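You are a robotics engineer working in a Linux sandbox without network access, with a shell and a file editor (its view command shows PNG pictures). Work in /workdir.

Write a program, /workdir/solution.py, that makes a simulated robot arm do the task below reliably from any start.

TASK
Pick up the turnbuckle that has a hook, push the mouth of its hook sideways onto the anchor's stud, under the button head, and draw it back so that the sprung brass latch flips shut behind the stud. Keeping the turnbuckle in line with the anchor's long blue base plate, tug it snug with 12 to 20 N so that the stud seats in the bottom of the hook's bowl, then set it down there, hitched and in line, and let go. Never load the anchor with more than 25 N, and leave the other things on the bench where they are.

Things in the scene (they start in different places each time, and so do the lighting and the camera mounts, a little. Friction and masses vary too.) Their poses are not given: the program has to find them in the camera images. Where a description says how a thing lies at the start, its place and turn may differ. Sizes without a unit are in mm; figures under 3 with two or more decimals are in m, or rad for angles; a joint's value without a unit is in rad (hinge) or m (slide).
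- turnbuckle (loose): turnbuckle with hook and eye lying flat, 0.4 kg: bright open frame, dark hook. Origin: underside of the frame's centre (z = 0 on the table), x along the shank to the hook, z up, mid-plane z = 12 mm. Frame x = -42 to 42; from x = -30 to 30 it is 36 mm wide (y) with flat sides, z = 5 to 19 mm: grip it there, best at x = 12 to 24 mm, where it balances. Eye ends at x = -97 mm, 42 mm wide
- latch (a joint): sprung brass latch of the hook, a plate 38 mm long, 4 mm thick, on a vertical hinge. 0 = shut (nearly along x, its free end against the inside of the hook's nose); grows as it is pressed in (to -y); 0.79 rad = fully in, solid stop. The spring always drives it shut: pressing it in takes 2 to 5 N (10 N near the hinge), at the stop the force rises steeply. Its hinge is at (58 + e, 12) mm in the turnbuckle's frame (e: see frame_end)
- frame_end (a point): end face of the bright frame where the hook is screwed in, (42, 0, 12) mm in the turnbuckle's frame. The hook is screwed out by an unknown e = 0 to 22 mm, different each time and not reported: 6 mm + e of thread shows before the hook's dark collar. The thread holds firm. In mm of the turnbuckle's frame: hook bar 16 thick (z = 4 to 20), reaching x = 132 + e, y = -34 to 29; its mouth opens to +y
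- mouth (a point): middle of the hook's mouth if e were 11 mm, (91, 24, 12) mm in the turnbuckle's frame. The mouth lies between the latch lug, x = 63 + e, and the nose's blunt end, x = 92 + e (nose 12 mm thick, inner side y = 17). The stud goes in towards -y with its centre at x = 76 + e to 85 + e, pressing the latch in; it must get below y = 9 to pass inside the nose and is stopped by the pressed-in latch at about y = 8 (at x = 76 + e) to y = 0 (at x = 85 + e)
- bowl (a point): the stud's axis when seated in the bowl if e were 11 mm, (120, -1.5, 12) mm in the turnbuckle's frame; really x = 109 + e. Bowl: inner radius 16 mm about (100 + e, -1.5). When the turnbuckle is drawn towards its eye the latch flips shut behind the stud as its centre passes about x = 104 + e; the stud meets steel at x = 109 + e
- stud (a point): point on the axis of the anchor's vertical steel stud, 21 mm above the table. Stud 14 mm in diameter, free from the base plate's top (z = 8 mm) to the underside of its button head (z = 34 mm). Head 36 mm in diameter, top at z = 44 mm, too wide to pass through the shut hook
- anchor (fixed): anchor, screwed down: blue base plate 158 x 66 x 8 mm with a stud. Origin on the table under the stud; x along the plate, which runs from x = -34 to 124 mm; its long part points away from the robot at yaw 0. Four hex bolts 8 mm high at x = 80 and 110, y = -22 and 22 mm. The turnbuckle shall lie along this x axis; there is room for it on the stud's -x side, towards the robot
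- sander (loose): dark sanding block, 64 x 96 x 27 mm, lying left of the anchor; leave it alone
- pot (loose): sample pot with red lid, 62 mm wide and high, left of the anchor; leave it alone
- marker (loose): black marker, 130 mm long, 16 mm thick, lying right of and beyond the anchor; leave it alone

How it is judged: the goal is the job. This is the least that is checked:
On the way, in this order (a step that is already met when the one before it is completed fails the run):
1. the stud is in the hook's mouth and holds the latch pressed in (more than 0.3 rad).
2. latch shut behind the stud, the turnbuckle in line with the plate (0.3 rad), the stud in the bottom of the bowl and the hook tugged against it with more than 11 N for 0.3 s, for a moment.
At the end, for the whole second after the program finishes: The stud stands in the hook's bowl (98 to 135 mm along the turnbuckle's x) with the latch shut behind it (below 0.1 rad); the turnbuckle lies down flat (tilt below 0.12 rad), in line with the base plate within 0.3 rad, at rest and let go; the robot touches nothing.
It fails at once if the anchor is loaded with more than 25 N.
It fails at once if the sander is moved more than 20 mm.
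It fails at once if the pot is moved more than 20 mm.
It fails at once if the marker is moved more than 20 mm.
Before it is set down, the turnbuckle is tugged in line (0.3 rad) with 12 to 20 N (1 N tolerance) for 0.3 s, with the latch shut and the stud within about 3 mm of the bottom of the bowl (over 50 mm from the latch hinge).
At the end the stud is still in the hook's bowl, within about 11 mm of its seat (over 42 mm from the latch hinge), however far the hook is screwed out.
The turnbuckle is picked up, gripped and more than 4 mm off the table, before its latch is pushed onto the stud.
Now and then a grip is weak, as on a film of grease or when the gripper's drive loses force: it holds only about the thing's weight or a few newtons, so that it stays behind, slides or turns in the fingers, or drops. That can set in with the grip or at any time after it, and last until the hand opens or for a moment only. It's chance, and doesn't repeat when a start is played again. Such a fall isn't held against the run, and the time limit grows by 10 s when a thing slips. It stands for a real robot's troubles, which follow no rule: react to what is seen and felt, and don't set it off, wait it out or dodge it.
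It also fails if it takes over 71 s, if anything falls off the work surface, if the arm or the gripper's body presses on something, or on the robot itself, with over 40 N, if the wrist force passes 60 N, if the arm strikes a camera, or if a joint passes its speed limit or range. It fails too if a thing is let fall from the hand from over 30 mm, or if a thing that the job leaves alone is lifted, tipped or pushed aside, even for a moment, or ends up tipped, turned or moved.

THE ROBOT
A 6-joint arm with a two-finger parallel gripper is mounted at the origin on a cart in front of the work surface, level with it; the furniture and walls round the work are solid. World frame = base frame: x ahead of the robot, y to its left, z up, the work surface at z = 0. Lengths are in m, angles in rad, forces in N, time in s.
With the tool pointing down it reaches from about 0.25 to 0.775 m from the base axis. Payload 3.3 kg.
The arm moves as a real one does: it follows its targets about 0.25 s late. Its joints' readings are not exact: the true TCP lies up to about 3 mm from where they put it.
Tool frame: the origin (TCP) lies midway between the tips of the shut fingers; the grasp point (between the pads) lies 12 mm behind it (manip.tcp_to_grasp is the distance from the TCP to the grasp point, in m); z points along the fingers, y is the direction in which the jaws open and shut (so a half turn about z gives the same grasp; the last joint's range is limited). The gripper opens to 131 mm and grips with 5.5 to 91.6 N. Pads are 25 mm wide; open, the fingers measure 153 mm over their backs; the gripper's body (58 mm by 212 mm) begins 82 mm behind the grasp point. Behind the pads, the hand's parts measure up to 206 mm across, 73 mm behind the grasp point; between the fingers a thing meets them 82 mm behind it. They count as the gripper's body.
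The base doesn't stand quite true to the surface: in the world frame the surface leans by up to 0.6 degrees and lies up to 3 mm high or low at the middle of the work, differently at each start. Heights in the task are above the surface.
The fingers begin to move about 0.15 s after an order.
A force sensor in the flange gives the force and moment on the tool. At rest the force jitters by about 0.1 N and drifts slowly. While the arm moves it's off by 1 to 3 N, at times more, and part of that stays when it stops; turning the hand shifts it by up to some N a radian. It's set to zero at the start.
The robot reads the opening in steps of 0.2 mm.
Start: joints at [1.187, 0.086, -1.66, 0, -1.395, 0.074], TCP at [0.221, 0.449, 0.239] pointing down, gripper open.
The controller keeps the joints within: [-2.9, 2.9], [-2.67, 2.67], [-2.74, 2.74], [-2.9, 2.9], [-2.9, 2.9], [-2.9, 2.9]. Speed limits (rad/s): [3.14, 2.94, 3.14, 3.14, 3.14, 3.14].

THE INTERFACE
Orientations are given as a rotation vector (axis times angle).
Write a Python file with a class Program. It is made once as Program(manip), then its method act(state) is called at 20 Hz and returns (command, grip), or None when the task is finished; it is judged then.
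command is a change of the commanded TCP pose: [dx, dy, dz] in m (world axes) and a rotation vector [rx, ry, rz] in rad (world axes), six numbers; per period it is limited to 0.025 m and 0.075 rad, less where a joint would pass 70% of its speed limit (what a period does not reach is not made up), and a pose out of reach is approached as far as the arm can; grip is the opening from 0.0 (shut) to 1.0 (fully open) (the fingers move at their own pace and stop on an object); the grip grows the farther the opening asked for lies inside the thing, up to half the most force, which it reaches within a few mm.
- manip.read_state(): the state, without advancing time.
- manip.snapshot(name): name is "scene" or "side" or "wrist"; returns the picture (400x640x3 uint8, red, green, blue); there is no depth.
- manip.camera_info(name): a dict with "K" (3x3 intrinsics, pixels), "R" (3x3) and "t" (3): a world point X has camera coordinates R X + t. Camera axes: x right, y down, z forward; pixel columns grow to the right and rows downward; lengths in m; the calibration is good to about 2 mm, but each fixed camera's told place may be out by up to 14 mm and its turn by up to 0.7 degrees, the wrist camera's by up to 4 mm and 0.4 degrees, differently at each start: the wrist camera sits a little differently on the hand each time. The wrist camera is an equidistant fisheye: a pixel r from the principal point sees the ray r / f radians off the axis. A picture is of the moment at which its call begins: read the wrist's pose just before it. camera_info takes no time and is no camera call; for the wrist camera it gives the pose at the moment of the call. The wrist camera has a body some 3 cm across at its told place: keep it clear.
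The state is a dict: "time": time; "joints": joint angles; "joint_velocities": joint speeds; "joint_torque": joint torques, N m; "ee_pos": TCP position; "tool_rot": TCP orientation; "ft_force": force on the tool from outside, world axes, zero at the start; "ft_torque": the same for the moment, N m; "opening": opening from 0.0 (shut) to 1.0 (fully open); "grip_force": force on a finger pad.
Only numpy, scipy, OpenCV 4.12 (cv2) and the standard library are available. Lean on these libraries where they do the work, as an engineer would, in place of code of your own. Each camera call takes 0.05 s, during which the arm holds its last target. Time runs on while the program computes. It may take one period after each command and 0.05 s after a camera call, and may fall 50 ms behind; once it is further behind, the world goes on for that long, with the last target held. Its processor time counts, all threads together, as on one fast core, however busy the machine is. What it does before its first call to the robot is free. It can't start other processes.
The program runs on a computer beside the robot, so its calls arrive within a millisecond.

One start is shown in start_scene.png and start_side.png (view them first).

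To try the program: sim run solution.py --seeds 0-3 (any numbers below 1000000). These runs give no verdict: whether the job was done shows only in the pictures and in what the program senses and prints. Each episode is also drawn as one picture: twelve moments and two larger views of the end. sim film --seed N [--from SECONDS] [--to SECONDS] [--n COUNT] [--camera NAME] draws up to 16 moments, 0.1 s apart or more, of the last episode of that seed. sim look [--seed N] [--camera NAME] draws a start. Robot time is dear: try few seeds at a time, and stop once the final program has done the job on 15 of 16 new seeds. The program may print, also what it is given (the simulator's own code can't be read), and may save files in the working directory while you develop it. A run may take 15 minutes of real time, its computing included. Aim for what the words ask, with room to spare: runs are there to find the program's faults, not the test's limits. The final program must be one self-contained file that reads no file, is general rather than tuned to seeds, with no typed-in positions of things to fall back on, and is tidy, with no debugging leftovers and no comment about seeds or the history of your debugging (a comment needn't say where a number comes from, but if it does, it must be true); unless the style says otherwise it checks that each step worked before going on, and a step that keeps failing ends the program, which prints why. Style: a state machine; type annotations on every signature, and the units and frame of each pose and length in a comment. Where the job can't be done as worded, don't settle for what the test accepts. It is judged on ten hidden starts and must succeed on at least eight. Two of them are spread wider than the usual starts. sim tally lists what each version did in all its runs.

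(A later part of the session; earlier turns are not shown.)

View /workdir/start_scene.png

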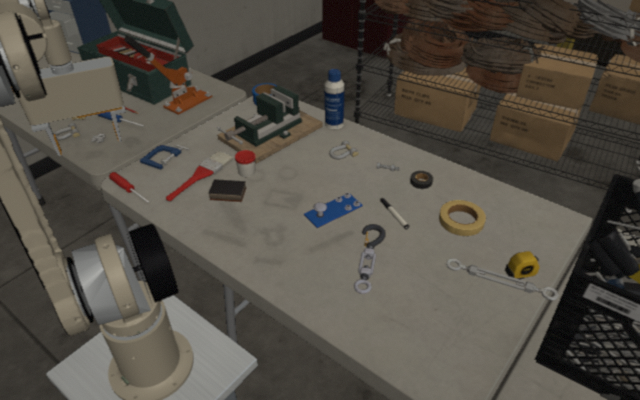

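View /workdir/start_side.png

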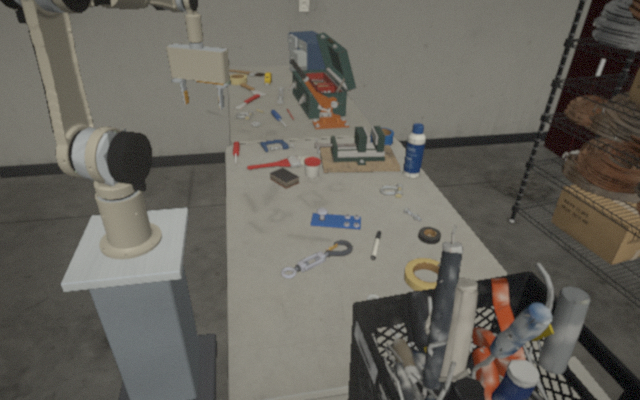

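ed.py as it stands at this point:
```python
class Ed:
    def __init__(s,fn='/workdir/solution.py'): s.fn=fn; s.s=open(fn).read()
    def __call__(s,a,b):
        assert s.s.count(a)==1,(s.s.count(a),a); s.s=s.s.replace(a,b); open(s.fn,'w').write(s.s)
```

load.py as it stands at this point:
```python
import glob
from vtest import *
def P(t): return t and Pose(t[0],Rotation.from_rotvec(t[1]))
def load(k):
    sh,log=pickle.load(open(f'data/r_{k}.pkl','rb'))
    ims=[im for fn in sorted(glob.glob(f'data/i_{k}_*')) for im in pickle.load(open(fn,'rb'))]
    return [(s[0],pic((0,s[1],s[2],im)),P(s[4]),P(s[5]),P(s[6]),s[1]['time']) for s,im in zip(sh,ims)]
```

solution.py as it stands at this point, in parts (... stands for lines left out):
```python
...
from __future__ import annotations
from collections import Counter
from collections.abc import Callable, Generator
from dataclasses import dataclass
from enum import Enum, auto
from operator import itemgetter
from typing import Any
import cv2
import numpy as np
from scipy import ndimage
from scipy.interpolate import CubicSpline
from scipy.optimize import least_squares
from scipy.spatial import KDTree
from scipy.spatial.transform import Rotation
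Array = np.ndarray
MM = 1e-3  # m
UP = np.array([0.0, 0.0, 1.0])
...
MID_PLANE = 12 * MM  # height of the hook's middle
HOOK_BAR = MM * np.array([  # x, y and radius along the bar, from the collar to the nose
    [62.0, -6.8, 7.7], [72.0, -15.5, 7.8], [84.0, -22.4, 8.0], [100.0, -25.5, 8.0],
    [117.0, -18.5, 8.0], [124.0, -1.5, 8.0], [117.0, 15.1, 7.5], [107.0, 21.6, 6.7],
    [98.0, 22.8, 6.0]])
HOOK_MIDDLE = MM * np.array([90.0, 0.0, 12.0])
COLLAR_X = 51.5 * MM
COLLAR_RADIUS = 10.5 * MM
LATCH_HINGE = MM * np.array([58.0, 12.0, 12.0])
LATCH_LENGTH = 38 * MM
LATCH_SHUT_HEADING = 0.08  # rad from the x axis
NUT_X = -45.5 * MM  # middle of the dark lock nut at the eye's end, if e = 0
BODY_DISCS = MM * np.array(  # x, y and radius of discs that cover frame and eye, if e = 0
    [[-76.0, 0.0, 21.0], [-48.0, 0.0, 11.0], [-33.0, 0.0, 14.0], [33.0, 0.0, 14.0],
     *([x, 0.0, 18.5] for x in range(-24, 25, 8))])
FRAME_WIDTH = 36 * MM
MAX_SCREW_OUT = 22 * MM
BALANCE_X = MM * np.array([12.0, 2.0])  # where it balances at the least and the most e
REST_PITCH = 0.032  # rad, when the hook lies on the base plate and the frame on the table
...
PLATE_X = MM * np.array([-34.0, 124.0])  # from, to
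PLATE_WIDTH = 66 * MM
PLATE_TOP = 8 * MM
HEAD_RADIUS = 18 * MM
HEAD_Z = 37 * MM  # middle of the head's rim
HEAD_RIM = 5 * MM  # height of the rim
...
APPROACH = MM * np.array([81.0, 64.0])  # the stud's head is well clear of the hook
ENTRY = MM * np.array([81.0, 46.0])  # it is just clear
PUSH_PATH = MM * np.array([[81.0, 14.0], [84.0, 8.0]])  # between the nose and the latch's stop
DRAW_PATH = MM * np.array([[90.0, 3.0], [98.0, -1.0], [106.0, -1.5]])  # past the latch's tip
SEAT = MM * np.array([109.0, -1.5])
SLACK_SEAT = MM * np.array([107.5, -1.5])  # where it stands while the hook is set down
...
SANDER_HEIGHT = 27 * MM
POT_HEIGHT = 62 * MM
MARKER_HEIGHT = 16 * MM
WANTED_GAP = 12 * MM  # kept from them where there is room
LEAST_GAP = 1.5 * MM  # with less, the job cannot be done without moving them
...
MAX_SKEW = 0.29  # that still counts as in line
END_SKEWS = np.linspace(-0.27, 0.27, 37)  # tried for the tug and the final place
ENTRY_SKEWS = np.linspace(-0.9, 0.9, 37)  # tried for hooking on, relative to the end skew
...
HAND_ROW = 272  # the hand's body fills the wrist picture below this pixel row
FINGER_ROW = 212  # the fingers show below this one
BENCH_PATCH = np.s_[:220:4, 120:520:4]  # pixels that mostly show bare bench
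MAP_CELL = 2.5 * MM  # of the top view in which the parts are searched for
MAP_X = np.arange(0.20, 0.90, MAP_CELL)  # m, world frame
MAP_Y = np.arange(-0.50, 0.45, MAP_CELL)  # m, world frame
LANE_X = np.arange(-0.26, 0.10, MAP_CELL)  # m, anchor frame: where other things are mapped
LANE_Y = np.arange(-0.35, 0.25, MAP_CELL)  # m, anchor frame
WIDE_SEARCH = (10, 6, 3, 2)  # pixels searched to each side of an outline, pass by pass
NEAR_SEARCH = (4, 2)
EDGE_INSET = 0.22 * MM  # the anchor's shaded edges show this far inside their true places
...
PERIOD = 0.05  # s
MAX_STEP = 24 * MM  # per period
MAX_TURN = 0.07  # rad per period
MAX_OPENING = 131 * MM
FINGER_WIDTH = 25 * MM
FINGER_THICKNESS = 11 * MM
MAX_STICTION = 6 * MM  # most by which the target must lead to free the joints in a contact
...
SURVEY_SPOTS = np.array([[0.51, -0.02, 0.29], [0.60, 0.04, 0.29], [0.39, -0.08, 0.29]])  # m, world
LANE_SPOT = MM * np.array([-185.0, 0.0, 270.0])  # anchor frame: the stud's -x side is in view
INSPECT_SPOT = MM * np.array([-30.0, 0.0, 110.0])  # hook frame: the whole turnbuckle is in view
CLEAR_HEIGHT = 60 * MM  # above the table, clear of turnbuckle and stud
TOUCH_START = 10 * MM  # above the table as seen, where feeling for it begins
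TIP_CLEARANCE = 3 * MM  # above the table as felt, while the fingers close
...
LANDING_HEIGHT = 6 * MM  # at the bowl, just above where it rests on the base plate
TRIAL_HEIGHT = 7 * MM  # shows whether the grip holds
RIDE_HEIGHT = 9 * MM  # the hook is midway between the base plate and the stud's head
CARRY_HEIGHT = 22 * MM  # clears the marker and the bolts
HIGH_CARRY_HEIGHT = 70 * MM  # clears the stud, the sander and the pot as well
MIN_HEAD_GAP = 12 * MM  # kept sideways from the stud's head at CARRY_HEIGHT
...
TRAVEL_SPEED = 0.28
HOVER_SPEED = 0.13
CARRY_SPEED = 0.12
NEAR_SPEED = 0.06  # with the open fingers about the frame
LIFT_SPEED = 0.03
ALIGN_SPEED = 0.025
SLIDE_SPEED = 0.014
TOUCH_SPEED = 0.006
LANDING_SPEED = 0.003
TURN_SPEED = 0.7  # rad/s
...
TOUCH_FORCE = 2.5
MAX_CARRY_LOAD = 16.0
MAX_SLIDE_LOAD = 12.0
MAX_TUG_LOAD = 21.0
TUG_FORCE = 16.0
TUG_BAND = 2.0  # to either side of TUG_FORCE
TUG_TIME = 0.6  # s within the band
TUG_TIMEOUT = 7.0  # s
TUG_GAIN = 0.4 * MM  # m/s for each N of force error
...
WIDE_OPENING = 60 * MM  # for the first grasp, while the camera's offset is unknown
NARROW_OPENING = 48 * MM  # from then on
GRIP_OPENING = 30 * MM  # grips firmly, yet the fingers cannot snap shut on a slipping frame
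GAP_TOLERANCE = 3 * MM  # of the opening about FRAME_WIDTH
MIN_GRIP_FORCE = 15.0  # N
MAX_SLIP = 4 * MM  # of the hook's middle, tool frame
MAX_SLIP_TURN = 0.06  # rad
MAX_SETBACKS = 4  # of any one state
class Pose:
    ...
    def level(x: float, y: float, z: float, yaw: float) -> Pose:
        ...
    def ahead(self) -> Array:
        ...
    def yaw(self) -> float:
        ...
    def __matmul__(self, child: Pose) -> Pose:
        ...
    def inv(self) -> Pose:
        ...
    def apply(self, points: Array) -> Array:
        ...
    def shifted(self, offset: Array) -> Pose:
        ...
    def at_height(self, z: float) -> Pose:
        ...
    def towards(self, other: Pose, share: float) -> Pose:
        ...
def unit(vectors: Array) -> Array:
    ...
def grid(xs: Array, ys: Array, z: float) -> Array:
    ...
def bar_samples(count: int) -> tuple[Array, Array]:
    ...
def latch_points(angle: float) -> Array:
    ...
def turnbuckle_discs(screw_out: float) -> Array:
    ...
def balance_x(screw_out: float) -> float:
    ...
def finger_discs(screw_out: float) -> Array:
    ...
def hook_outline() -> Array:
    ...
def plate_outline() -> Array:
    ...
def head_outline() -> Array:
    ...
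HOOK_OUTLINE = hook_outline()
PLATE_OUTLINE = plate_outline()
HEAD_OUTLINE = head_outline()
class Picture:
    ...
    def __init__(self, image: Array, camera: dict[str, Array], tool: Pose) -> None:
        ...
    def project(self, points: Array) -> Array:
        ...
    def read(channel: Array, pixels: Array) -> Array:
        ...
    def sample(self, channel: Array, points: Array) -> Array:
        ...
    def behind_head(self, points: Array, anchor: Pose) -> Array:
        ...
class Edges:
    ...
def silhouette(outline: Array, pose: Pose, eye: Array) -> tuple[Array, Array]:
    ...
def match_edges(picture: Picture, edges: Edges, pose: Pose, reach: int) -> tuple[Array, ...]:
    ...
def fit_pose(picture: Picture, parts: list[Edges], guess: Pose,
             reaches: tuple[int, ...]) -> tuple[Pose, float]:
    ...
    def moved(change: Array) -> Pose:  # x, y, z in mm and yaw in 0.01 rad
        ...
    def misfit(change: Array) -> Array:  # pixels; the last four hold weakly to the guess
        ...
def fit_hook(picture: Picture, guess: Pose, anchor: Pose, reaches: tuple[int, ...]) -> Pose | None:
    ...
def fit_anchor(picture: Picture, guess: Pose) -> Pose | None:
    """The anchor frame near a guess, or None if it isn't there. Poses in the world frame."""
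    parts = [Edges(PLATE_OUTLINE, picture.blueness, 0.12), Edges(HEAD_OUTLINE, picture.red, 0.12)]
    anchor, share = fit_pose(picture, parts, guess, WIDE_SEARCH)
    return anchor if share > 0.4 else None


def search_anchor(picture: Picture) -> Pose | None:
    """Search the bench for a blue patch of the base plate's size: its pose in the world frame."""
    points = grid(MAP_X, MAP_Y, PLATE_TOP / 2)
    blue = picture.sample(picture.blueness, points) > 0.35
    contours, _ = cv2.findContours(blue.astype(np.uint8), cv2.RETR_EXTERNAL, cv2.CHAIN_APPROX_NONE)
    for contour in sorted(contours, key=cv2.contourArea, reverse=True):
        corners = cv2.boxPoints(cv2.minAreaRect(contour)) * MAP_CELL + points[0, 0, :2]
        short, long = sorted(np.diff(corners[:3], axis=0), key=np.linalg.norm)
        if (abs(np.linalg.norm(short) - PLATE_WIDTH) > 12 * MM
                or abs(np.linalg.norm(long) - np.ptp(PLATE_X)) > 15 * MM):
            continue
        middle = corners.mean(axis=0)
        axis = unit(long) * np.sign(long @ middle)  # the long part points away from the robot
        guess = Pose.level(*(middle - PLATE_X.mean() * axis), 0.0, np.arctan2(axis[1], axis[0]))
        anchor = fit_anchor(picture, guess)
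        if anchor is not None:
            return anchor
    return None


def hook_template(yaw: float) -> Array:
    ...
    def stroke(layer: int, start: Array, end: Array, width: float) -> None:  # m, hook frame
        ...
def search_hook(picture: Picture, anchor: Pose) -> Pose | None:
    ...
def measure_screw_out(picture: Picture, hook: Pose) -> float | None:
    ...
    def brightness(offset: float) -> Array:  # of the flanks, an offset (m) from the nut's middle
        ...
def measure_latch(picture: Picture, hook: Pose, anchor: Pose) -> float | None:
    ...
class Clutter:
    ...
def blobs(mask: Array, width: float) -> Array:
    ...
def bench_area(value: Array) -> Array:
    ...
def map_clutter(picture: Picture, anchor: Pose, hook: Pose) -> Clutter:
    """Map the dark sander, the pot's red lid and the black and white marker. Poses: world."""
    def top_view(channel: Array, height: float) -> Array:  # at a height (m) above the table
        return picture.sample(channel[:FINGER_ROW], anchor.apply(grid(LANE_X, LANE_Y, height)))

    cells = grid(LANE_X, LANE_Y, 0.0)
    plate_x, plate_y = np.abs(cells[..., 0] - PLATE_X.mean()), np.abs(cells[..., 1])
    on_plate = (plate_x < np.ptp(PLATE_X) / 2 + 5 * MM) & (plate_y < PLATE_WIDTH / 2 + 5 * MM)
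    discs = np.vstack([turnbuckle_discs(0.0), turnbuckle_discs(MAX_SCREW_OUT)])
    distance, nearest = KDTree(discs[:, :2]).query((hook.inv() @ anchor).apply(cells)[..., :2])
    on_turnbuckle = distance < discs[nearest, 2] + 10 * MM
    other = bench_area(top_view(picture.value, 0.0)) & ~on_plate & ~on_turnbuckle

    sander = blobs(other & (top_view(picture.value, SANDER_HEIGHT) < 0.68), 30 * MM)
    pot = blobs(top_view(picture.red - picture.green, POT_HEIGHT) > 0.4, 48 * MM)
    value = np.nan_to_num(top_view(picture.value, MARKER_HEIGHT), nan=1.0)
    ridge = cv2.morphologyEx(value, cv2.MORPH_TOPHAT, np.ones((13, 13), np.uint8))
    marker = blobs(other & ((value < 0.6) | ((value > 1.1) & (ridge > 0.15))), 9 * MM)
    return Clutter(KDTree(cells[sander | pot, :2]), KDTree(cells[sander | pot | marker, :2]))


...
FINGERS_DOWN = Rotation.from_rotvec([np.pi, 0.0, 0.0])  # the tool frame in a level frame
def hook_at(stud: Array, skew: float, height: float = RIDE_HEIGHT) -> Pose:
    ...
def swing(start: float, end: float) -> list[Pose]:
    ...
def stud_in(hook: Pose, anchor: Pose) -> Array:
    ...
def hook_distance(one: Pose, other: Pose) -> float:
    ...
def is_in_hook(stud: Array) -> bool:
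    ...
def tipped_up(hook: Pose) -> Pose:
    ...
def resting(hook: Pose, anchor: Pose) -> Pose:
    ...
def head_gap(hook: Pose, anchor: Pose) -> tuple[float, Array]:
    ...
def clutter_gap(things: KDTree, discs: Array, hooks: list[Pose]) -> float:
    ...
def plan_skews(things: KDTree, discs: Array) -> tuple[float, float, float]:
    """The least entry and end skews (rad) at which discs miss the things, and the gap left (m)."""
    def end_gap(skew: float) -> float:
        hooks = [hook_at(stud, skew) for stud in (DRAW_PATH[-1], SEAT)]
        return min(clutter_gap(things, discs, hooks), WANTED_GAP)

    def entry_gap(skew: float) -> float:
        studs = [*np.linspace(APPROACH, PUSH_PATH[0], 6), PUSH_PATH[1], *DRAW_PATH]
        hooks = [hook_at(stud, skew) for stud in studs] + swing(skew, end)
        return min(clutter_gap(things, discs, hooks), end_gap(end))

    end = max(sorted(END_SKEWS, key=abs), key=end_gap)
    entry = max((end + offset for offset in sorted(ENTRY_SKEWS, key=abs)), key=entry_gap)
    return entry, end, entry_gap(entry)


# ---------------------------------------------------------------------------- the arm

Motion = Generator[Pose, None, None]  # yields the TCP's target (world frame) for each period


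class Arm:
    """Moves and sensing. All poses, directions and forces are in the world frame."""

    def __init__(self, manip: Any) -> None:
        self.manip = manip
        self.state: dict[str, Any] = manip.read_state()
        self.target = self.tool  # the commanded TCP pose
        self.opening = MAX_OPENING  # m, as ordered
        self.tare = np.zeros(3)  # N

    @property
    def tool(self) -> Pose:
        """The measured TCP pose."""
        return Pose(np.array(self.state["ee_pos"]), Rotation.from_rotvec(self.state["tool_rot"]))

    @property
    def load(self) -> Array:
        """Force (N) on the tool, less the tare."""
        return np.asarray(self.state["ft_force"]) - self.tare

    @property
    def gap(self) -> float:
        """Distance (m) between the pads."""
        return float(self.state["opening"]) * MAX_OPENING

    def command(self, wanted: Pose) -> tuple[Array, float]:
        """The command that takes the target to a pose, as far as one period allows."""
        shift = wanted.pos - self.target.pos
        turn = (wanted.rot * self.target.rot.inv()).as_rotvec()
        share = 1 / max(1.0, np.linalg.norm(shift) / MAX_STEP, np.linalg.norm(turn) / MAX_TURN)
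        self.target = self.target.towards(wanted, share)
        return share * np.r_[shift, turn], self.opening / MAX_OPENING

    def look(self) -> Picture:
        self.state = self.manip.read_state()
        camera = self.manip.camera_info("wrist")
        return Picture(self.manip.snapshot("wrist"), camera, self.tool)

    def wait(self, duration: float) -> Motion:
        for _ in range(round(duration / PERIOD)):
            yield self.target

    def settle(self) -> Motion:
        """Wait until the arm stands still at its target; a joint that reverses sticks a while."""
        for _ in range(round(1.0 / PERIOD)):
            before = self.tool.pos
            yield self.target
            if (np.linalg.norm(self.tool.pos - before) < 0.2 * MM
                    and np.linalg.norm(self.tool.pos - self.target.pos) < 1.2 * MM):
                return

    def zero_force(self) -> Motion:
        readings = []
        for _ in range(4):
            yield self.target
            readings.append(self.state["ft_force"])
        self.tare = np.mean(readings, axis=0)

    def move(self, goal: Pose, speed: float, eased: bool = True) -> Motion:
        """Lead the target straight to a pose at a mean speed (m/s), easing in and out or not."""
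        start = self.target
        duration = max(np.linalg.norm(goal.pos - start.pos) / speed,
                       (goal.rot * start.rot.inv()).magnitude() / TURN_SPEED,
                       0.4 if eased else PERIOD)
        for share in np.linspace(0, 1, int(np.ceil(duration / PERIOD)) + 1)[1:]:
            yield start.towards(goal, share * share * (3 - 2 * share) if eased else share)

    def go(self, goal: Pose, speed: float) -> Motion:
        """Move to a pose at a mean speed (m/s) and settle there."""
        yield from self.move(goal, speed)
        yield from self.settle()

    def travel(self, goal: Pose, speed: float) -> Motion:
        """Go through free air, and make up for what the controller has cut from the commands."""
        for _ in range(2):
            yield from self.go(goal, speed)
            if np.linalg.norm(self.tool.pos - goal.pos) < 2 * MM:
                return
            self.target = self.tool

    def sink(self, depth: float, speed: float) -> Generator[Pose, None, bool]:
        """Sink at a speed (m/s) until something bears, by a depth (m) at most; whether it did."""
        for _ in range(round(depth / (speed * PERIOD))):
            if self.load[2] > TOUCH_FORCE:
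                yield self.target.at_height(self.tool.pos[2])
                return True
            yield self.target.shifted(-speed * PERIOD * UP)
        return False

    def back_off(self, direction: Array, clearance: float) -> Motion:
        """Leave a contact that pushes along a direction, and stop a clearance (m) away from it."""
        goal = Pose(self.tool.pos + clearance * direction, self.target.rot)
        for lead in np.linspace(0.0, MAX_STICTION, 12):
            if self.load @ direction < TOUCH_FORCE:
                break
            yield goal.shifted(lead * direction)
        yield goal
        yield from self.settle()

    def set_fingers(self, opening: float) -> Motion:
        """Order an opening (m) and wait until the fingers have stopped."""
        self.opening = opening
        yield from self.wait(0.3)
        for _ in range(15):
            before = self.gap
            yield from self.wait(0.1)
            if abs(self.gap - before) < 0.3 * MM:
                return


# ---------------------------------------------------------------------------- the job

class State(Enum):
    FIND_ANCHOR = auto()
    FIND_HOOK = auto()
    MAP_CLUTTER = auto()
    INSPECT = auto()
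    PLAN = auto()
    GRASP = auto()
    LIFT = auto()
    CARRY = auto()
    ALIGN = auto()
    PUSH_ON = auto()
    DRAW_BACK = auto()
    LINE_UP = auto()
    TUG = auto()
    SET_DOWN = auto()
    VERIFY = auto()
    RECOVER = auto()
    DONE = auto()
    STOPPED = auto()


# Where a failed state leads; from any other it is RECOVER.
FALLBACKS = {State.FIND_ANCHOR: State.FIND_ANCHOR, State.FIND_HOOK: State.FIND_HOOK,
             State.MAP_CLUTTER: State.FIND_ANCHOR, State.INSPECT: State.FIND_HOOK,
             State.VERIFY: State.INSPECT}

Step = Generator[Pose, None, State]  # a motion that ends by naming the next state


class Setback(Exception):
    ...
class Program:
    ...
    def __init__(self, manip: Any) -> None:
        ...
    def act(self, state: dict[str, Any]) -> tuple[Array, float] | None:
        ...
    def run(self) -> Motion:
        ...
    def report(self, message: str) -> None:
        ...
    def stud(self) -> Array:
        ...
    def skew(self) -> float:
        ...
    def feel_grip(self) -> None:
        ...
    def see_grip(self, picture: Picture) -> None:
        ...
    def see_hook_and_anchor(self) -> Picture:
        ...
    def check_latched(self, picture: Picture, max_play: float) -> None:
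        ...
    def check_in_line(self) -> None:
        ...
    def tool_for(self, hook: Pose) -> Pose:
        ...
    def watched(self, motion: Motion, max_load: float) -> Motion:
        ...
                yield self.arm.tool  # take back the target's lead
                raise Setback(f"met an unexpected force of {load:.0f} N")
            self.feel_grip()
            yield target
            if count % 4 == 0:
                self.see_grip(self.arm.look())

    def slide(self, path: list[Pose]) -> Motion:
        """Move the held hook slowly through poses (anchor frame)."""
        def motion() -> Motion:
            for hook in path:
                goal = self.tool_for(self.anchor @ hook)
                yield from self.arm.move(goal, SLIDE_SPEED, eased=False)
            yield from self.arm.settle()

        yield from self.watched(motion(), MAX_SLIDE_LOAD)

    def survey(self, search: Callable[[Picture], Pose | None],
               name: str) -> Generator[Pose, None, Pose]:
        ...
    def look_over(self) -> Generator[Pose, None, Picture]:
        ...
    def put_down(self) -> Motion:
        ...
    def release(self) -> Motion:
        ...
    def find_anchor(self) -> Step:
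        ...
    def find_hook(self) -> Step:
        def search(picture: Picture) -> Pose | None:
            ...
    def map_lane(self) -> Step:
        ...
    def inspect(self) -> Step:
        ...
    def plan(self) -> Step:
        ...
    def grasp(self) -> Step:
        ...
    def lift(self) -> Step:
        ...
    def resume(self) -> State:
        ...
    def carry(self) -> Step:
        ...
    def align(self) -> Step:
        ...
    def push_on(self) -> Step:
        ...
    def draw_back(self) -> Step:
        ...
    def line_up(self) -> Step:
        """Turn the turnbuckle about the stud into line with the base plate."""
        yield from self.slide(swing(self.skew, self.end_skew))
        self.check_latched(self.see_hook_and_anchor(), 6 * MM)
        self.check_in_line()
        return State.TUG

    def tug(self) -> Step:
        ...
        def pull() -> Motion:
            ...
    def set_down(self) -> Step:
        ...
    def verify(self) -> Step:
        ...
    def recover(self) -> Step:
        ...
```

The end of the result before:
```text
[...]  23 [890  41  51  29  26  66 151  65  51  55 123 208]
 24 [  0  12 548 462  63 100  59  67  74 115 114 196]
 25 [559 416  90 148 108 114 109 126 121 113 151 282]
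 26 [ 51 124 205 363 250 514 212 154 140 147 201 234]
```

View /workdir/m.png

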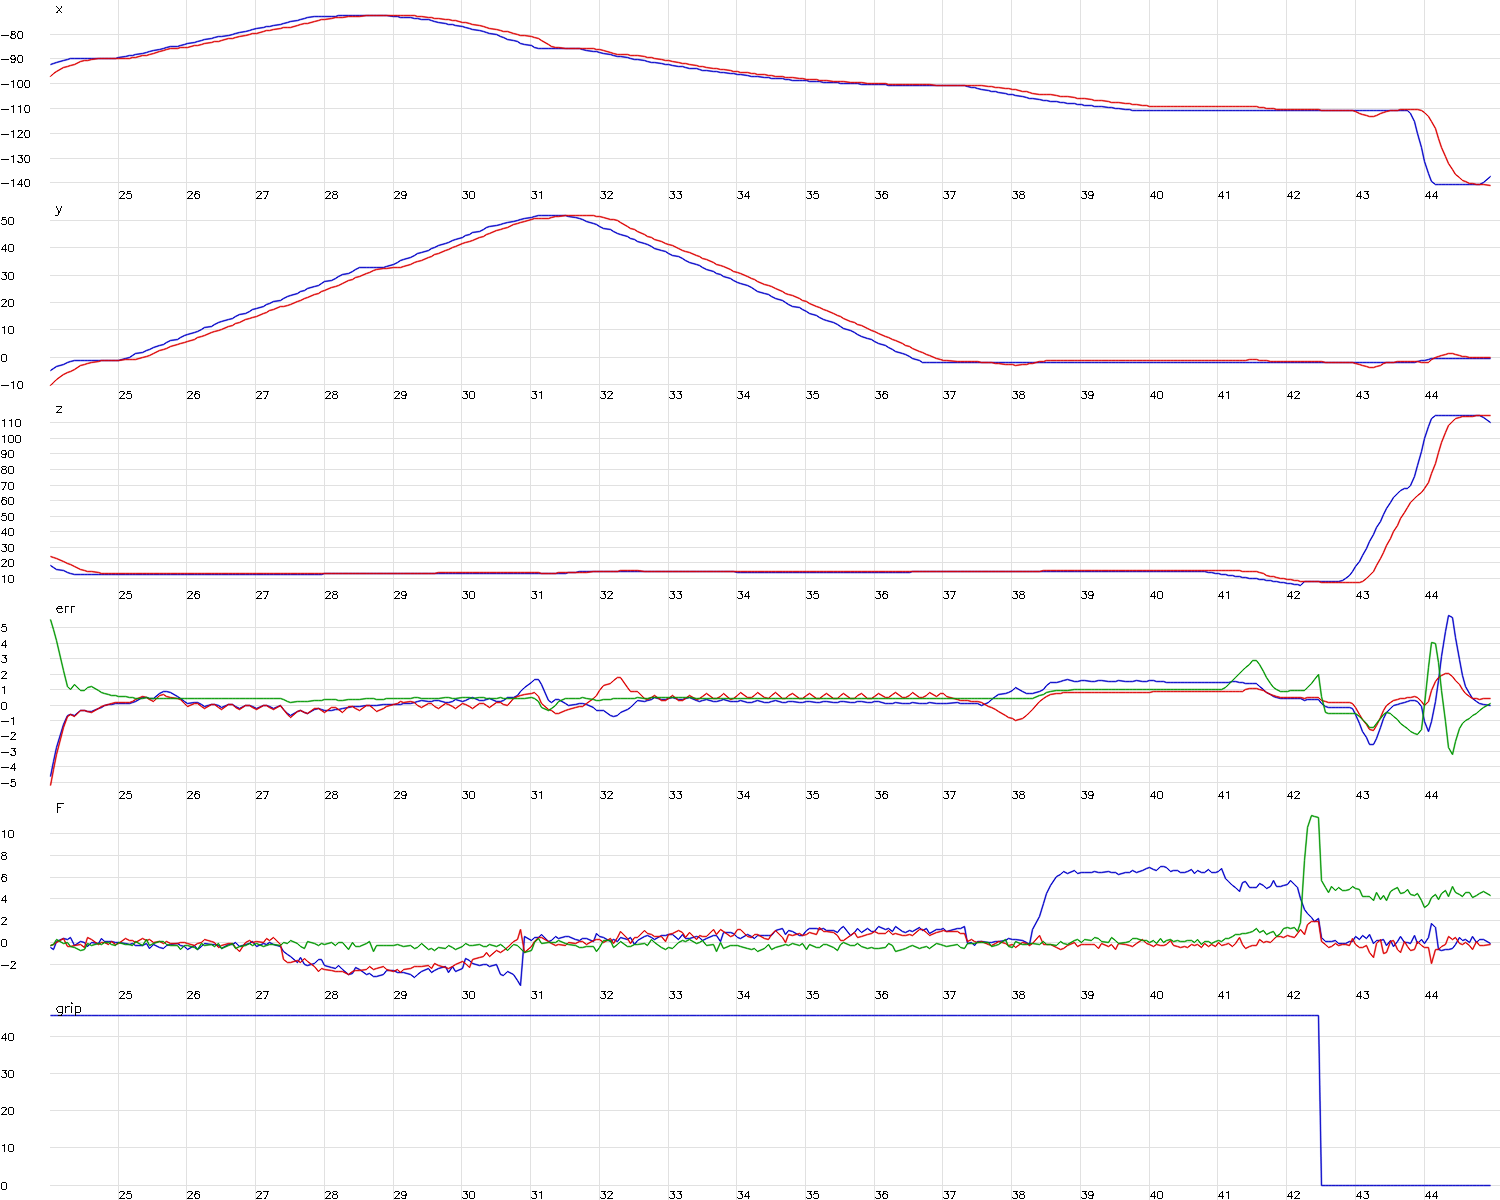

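```bash
cd /workdir; python3 - <<'E'
from ed import Ed
rep=Ed()
rep("bench_area(top_view(picture.value, 0.0))","bench_area(top_view(picture.value, SANDER_HEIGHT))")
rep("SANDER_HEIGHT) < 0.68","SANDER_HEIGHT) < 0.72")
rep("POT_HEIGHT) > 0.4","POT_HEIGHT) > 0.3")
rep("points) > 0.35","points) > 0.2")
rep("Edges(PLATE_OUTLINE, picture.blueness, 0.12), Edges(HEAD_OUTLINE, picture.red, 0.12)","Edges(PLATE_OUTLINE, picture.blueness, 0.06), Edges(HEAD_OUTLINE, picture.red, 0.08)")
rep('''    def slide(self, path: list[Pose]) -> Motion:
        """Move the held hook slowly through poses (anchor frame)."""''','''    def slide(self, path: list[Pose], speed: float = SLIDE_SPEED) -> Motion:
        """Move the held hook through poses (anchor frame), the TCP at a speed (m/s)."""''')
rep("self.arm.move(goal, SLIDE_SPEED, eased=False)","self.arm.move(goal, speed, eased=False)")
rep('''        """Turn the turnbuckle about the stud into line with the base plate."""
        yield from self.slide(swing(self.skew, self.end_skew))
        self.check_latched(self.see_hook_and_anchor(), 6 * MM)
        self.check_in_line()
        return State.TUG
''','''        """Turn the turnbuckle about the stud into line, the stud free just short of its seat."""
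        for _ in range(3):
            yield from self.slide(swing(self.skew, self.end_skew), ALIGN_SPEED)
            picture = self.see_hook_and_anchor()
            if np.linalg.norm(self.stud - DRAW_PATH[-1]) < 1.8 * MM:
                self.check_latched(picture, 6 * MM)
                self.check_in_line()
                return State.TUG
        raise Setback("the stud does not come to stand free in the bowl")
''')
E
cat > col.py <<'E'
import sys; from load import *
for k in sys.argv[1:]:
    S=load(k); r=[]; hs=[];as_=[];br=[];hv=[];pb=[]
    a=[s for s in S if s[0]=='INSPECT'][0][3]
    for st,p,h,aa,held,t in S:
        aa=aa or a
        if st in('FIND_ANCHOR','MAP_CLUTTER','ALIGN','TUG','VERIFY','DRAW_BACK'):
            b=p.sample(p.blueness,aa.apply(grid(np.linspace(.045,.06,4),np.linspace(-.01,.01,4),.008))); 
            if np.isfinite(b).any(): pb.append(np.nanmin(b))
            as_.append(fit_pose(p,[Edges(PLATE_OUTLINE,p.blueness,0.06),Edges(HEAD_OUTLINE,p.red,0.08)],aa,WIDE_SEARCH)[1])
        if h is None or st=='MAP_CLUTTER': continue
        g=p.tool@held if held and st not in('VERIFY','INSPECT','GRASP') else h
        o=HOOK_OUTLINE[~p.behind_head(silhouette(HOOK_OUTLINE,g,p.eye)[0],aa)]
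        hh,sh=fit_pose(p,[Edges(o,-p.value,0.06)],g,WIDE_SEARCH); hs.append(sh)
        hv.append(np.nanmax(p.sample(p.value,hh.apply(HOOK_BAR[None,:3]*[1,1,0]+[0,0,.018]))))
        if st in('INSPECT','TUG','VERIFY'): br.append(np.nanmedian(p.sample(p.blueness,hh.apply(latch_points(0)[None,:7]))))
    print(k,'hook share min %.2f anchor share min %.2f plate blue min %.2f brass max %.2f hook value max %.2f'%(min(hs),min(as_),min(pb),max(br),max(hv)))
E
cat solution.py shim.py > dev.py; for s in 192 117 111 139; do sim run dev.py --seeds $s | cut -c1-215 | grep -v "FIND_.*done\|LIFT done\|lies hitched\|SET_DOWN done\|1 run\|PLAN done\|GRASP done\|CARRY done\|DRAW_BACK done\|PUSH_ON done\|ALIGN done"; done; python3 lane.py 27 28 29 30; python3 col.py 19 20 21 22 23 24 25 26 27 28 29 30
```

View /workdir/m.png

```text
seed 192: ran (9.27 s, 0.28 s of it while the program computed)
  peaks (forces smoothed over 0.04 s; joint_speed as a share of its limit): {'wrist_N': 1.58, 'joint_speed': 0.35}
  printed:
      5.3 s  MAP_CLUTTER done skew 0.379 stud [128.  365.6] dz 0.0 yaw 0.140 anchor [619.6 190.9  -3.8] -0.240 tcpz 268.7 F [-0.2  0.1  0.2] maxF 2.9
      7.8 s  INSPECT done skew 0.387 stud [131.9 363.9] dz 1.2 yaw 0.147 anchor [619.6 190.9  -3.8] -0.240 tcpz 107.0 F [-0.3  0.6 -0.2] maxF 3.0 e 7.0
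      7.9 s  stopping: the turnbuckle cannot be hitched in line with the base plate without moving something that must be left alone
    saved 27
seed 192 drawn, picture: /workdir/pics/film_32_192.png
seed 117: ran (36.46 s, 0.26 s of it while the program computed)
  peaks (forces smoothed over 0.04 s; joint_speed as a share of its limit): {'wrist_N': 17.12, 'joint_speed': 0.3}
  printed:
      6.5 s  MAP_CLUTTER done skew -0.017 stud [282.7 149.6] dz 0.9 yaw -0.092 anchor [702.  -54.6 -10.3] -0.075 tcpz 263.8 F [-5.6 -0.8  0. ] maxF 6.3
      8.2 s  INSPECT done skew -0.021 stud [283.4 146.1] dz 2.8 yaw -0.096 anchor [702.  -54.6 -10.3] -0.075 tcpz 101.3 F [-4.9 -0.6  0.3] maxF 6.1 e 21.0
      8.3 s  hooking on at +0.00 rad and tugging at +0.00 rad to the base plate, at least 12 mm clear of other things
     26.1 s  LINE_UP done skew 0.002 stud [105.9  -1.7] dz 9.5 yaw -0.073 anchor [700.1 -54.4  -5.3] -0.075 tcpz 12.0 F [ 0.3 -0.2 -0.5] held [87.9  0.3 -4.1] -0.003 maxF 0.5
     29.5 s  tugged snug with 15.5 N
     29.5 s  TUG done skew -0.001 stud [109.2  -1.6] dz 10.6 yaw -0.077 anchor [700.4 -54.3  -5.5] -0.076 tcpz 13.5 F [15.4 -1.9 -3.5] held [87.8  0.3 -2.6] -0.000 maxF 15.7
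     35.0 s  VERIFY done skew -0.004 stud [107.7  -1.9] dz 4.6 yaw -0.077 anchor [700.7 -54.5  -6.6] -0.074 tcpz 108.0 F [ 0.2 -0.   3.4] maxF 5.5
    saved 28
seed 117 drawn, picture: /workdir/pics/film_33_117.png
seed 111: ran (37.28 s, 0.28 s of it while the program computed)
  peaks (forces smoothed over 0.04 s; joint_speed as a share of its limit): {'wrist_N': 17.21, 'joint_speed': 0.4}
  printed:
      5.1 s  MAP_CLUTTER done skew 0.378 stud [213.7 312.4] dz 4.2 yaw 0.488 anchor [513.2 123.6  -4. ] 0.110 tcpz 267.8 F [-0.5 -2.1  0.3] maxF 3.7
      7.4 s  INSPECT done skew 0.376 stud [215.1 308.3] dz 4.7 yaw 0.486 anchor [513.2 123.6  -4. ] 0.110 tcpz 110.9 F [-0.5 -0.8  0.3] maxF 3.4 e 19.5
      7.5 s  hooking on at +0.00 rad and tugging at +0.00 rad to the base plate, at least 12 mm clear of other things
     26.9 s  LINE_UP done skew -0.001 stud [106.   -1.8] dz 9.7 yaw 0.108 anchor [510.8 121.8   0.2] 0.108 tcpz 12.7 F [ 0.3  0.4 -0.2] held [86.2  0.6 -9.1] 0.001 maxF 0.5
     30.6 s  tugged snug with 15.4 N
     30.6 s  TUG done skew -0.002 stud [109.2  -2. ] dz 11.0 yaw 0.107 anchor [510.9 121.9   0. ] 0.109 tcpz 14.2 F [15.1  1.7 -3.2] held [86.3  0.6 -7.7] 0.002 maxF 15.7
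     35.8 s  VERIFY done skew 0.002 stud [107.1  -1.7] dz 3.8 yaw 0.109 anchor [511.5 122.6  -1. ] 0.107 tcpz 111.8 F [-0.3  0.   4.2] maxF 5.4
    saved 29
seed 111 drawn, picture: /workdir/pics/film_34_111.png
seed 139: ran (36.04 s, 0.24 s of it while the program computed)
  peaks (forces smoothed over 0.04 s; joint_speed as a share of its limit): {'wrist_N': 17.24, 'joint_speed': 0.3}
  printed:
      4.7 s  MAP_CLUTTER done skew -0.008 stud [157.2 243.5] dz 2.8 yaw -0.253 anchor [648.3 -13.   -4.3] -0.245 tcpz 267.2 F [ 2.5 -1.6 -0. ] maxF 3.8
      6.5 s  INSPECT done skew -0.010 stud [159.4 238.8] dz 2.7 yaw -0.255 anchor [648.3 -13.   -4.3] -0.245 tcpz 109.3 F [ 2.5 -1.  -0.1] maxF 5.4 e 1.5
      6.6 s  hooking on at +0.00 rad and tugging at +0.00 rad to the base plate, at least 12 mm clear of other things
     25.1 s  LINE_UP done skew 0.001 stud [106.   -1.8] dz 9.5 yaw -0.246 anchor [647.  -11.8  -0.4] -0.246 tcpz 11.7 F [ 0.   0.1 -0.4] held [79.1 -0.8 -9.4] 0.006 maxF 0.6
     28.6 s  tugged snug with 15.4 N
     28.6 s  TUG done skew -0.001 stud [109.2  -2.1] dz 11.4 yaw -0.248 anchor [647.  -11.8  -0.5] -0.247 tcpz 13.3 F [14.8 -4.2 -3.2] held [79.1 -0.8 -8.7] 0.007 maxF 15.7
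     34.6 s  VERIFY done skew -0.005 stud [107.3  -1.7] dz 4.2 yaw -0.253 anchor [647.4 -12.2  -1.6] -0.247 tcpz 109.4 F [-0.   0.1  4.6] maxF 4.8
    saved 30
seed 139 drawn, picture: /workdir/pics/film_35_139.png
27 0.006999999999999999 0.27 0.27 -0.015335845774676579
28 0.021 0.0 0.0 0.012
29 0.0195 0.0 0.0 0.012
30 0.0014999999999999996 0.0 0.0 0.012
19 hook share min 0.96 anchor share min 0.66 plate blue min 0.43 brass max -0.59 hook value max 0.55
20 hook share min 0.96 anchor share min 0.62 plate blue min 0.16 brass max -0.50 hook value max 0.62
21 hook share min 0.94 anchor share min 0.63 plate blue min 0.10 brass max -0.58 hook value max 0.56
22 hook share min 0.95 anchor share min 0.60 plate blue min 0.14 brass max -0.60 hook value max 0.53
23 hook share min 0.91 anchor share min 0.70 plate blue min 0.68 brass max -0.59 hook value max 0.66
24 hook share min 0.96 anchor share min 0.63 plate blue min 0.17 brass max -0.49 hook value max 0.63
25 hook share min 1.00 anchor share min 0.88 plate blue min 0.68 brass max -0.60 hook value max 0.58
26 hook share min 0.93 anchor share min 0.67 plate blue min 0.16 brass max -0.42 hook value max 0.72
27 hook share min 1.00 anchor share min 0.87 plate blue min 0.57 brass max -0.55 hook value max 0.69
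28 hook share min 0.94 anchor share min 0.67 plate blue min 0.07 brass max -0.58 hook value max 0.60
29 hook share min 0.95 anchor share min 0.54 plate blue min 0.09 brass max -0.55 hook value max 0.62
30 hook share min 0.94 anchor share min 0.57 plate blue min 0.13 brass max -0.61 hook value max 0.54
```

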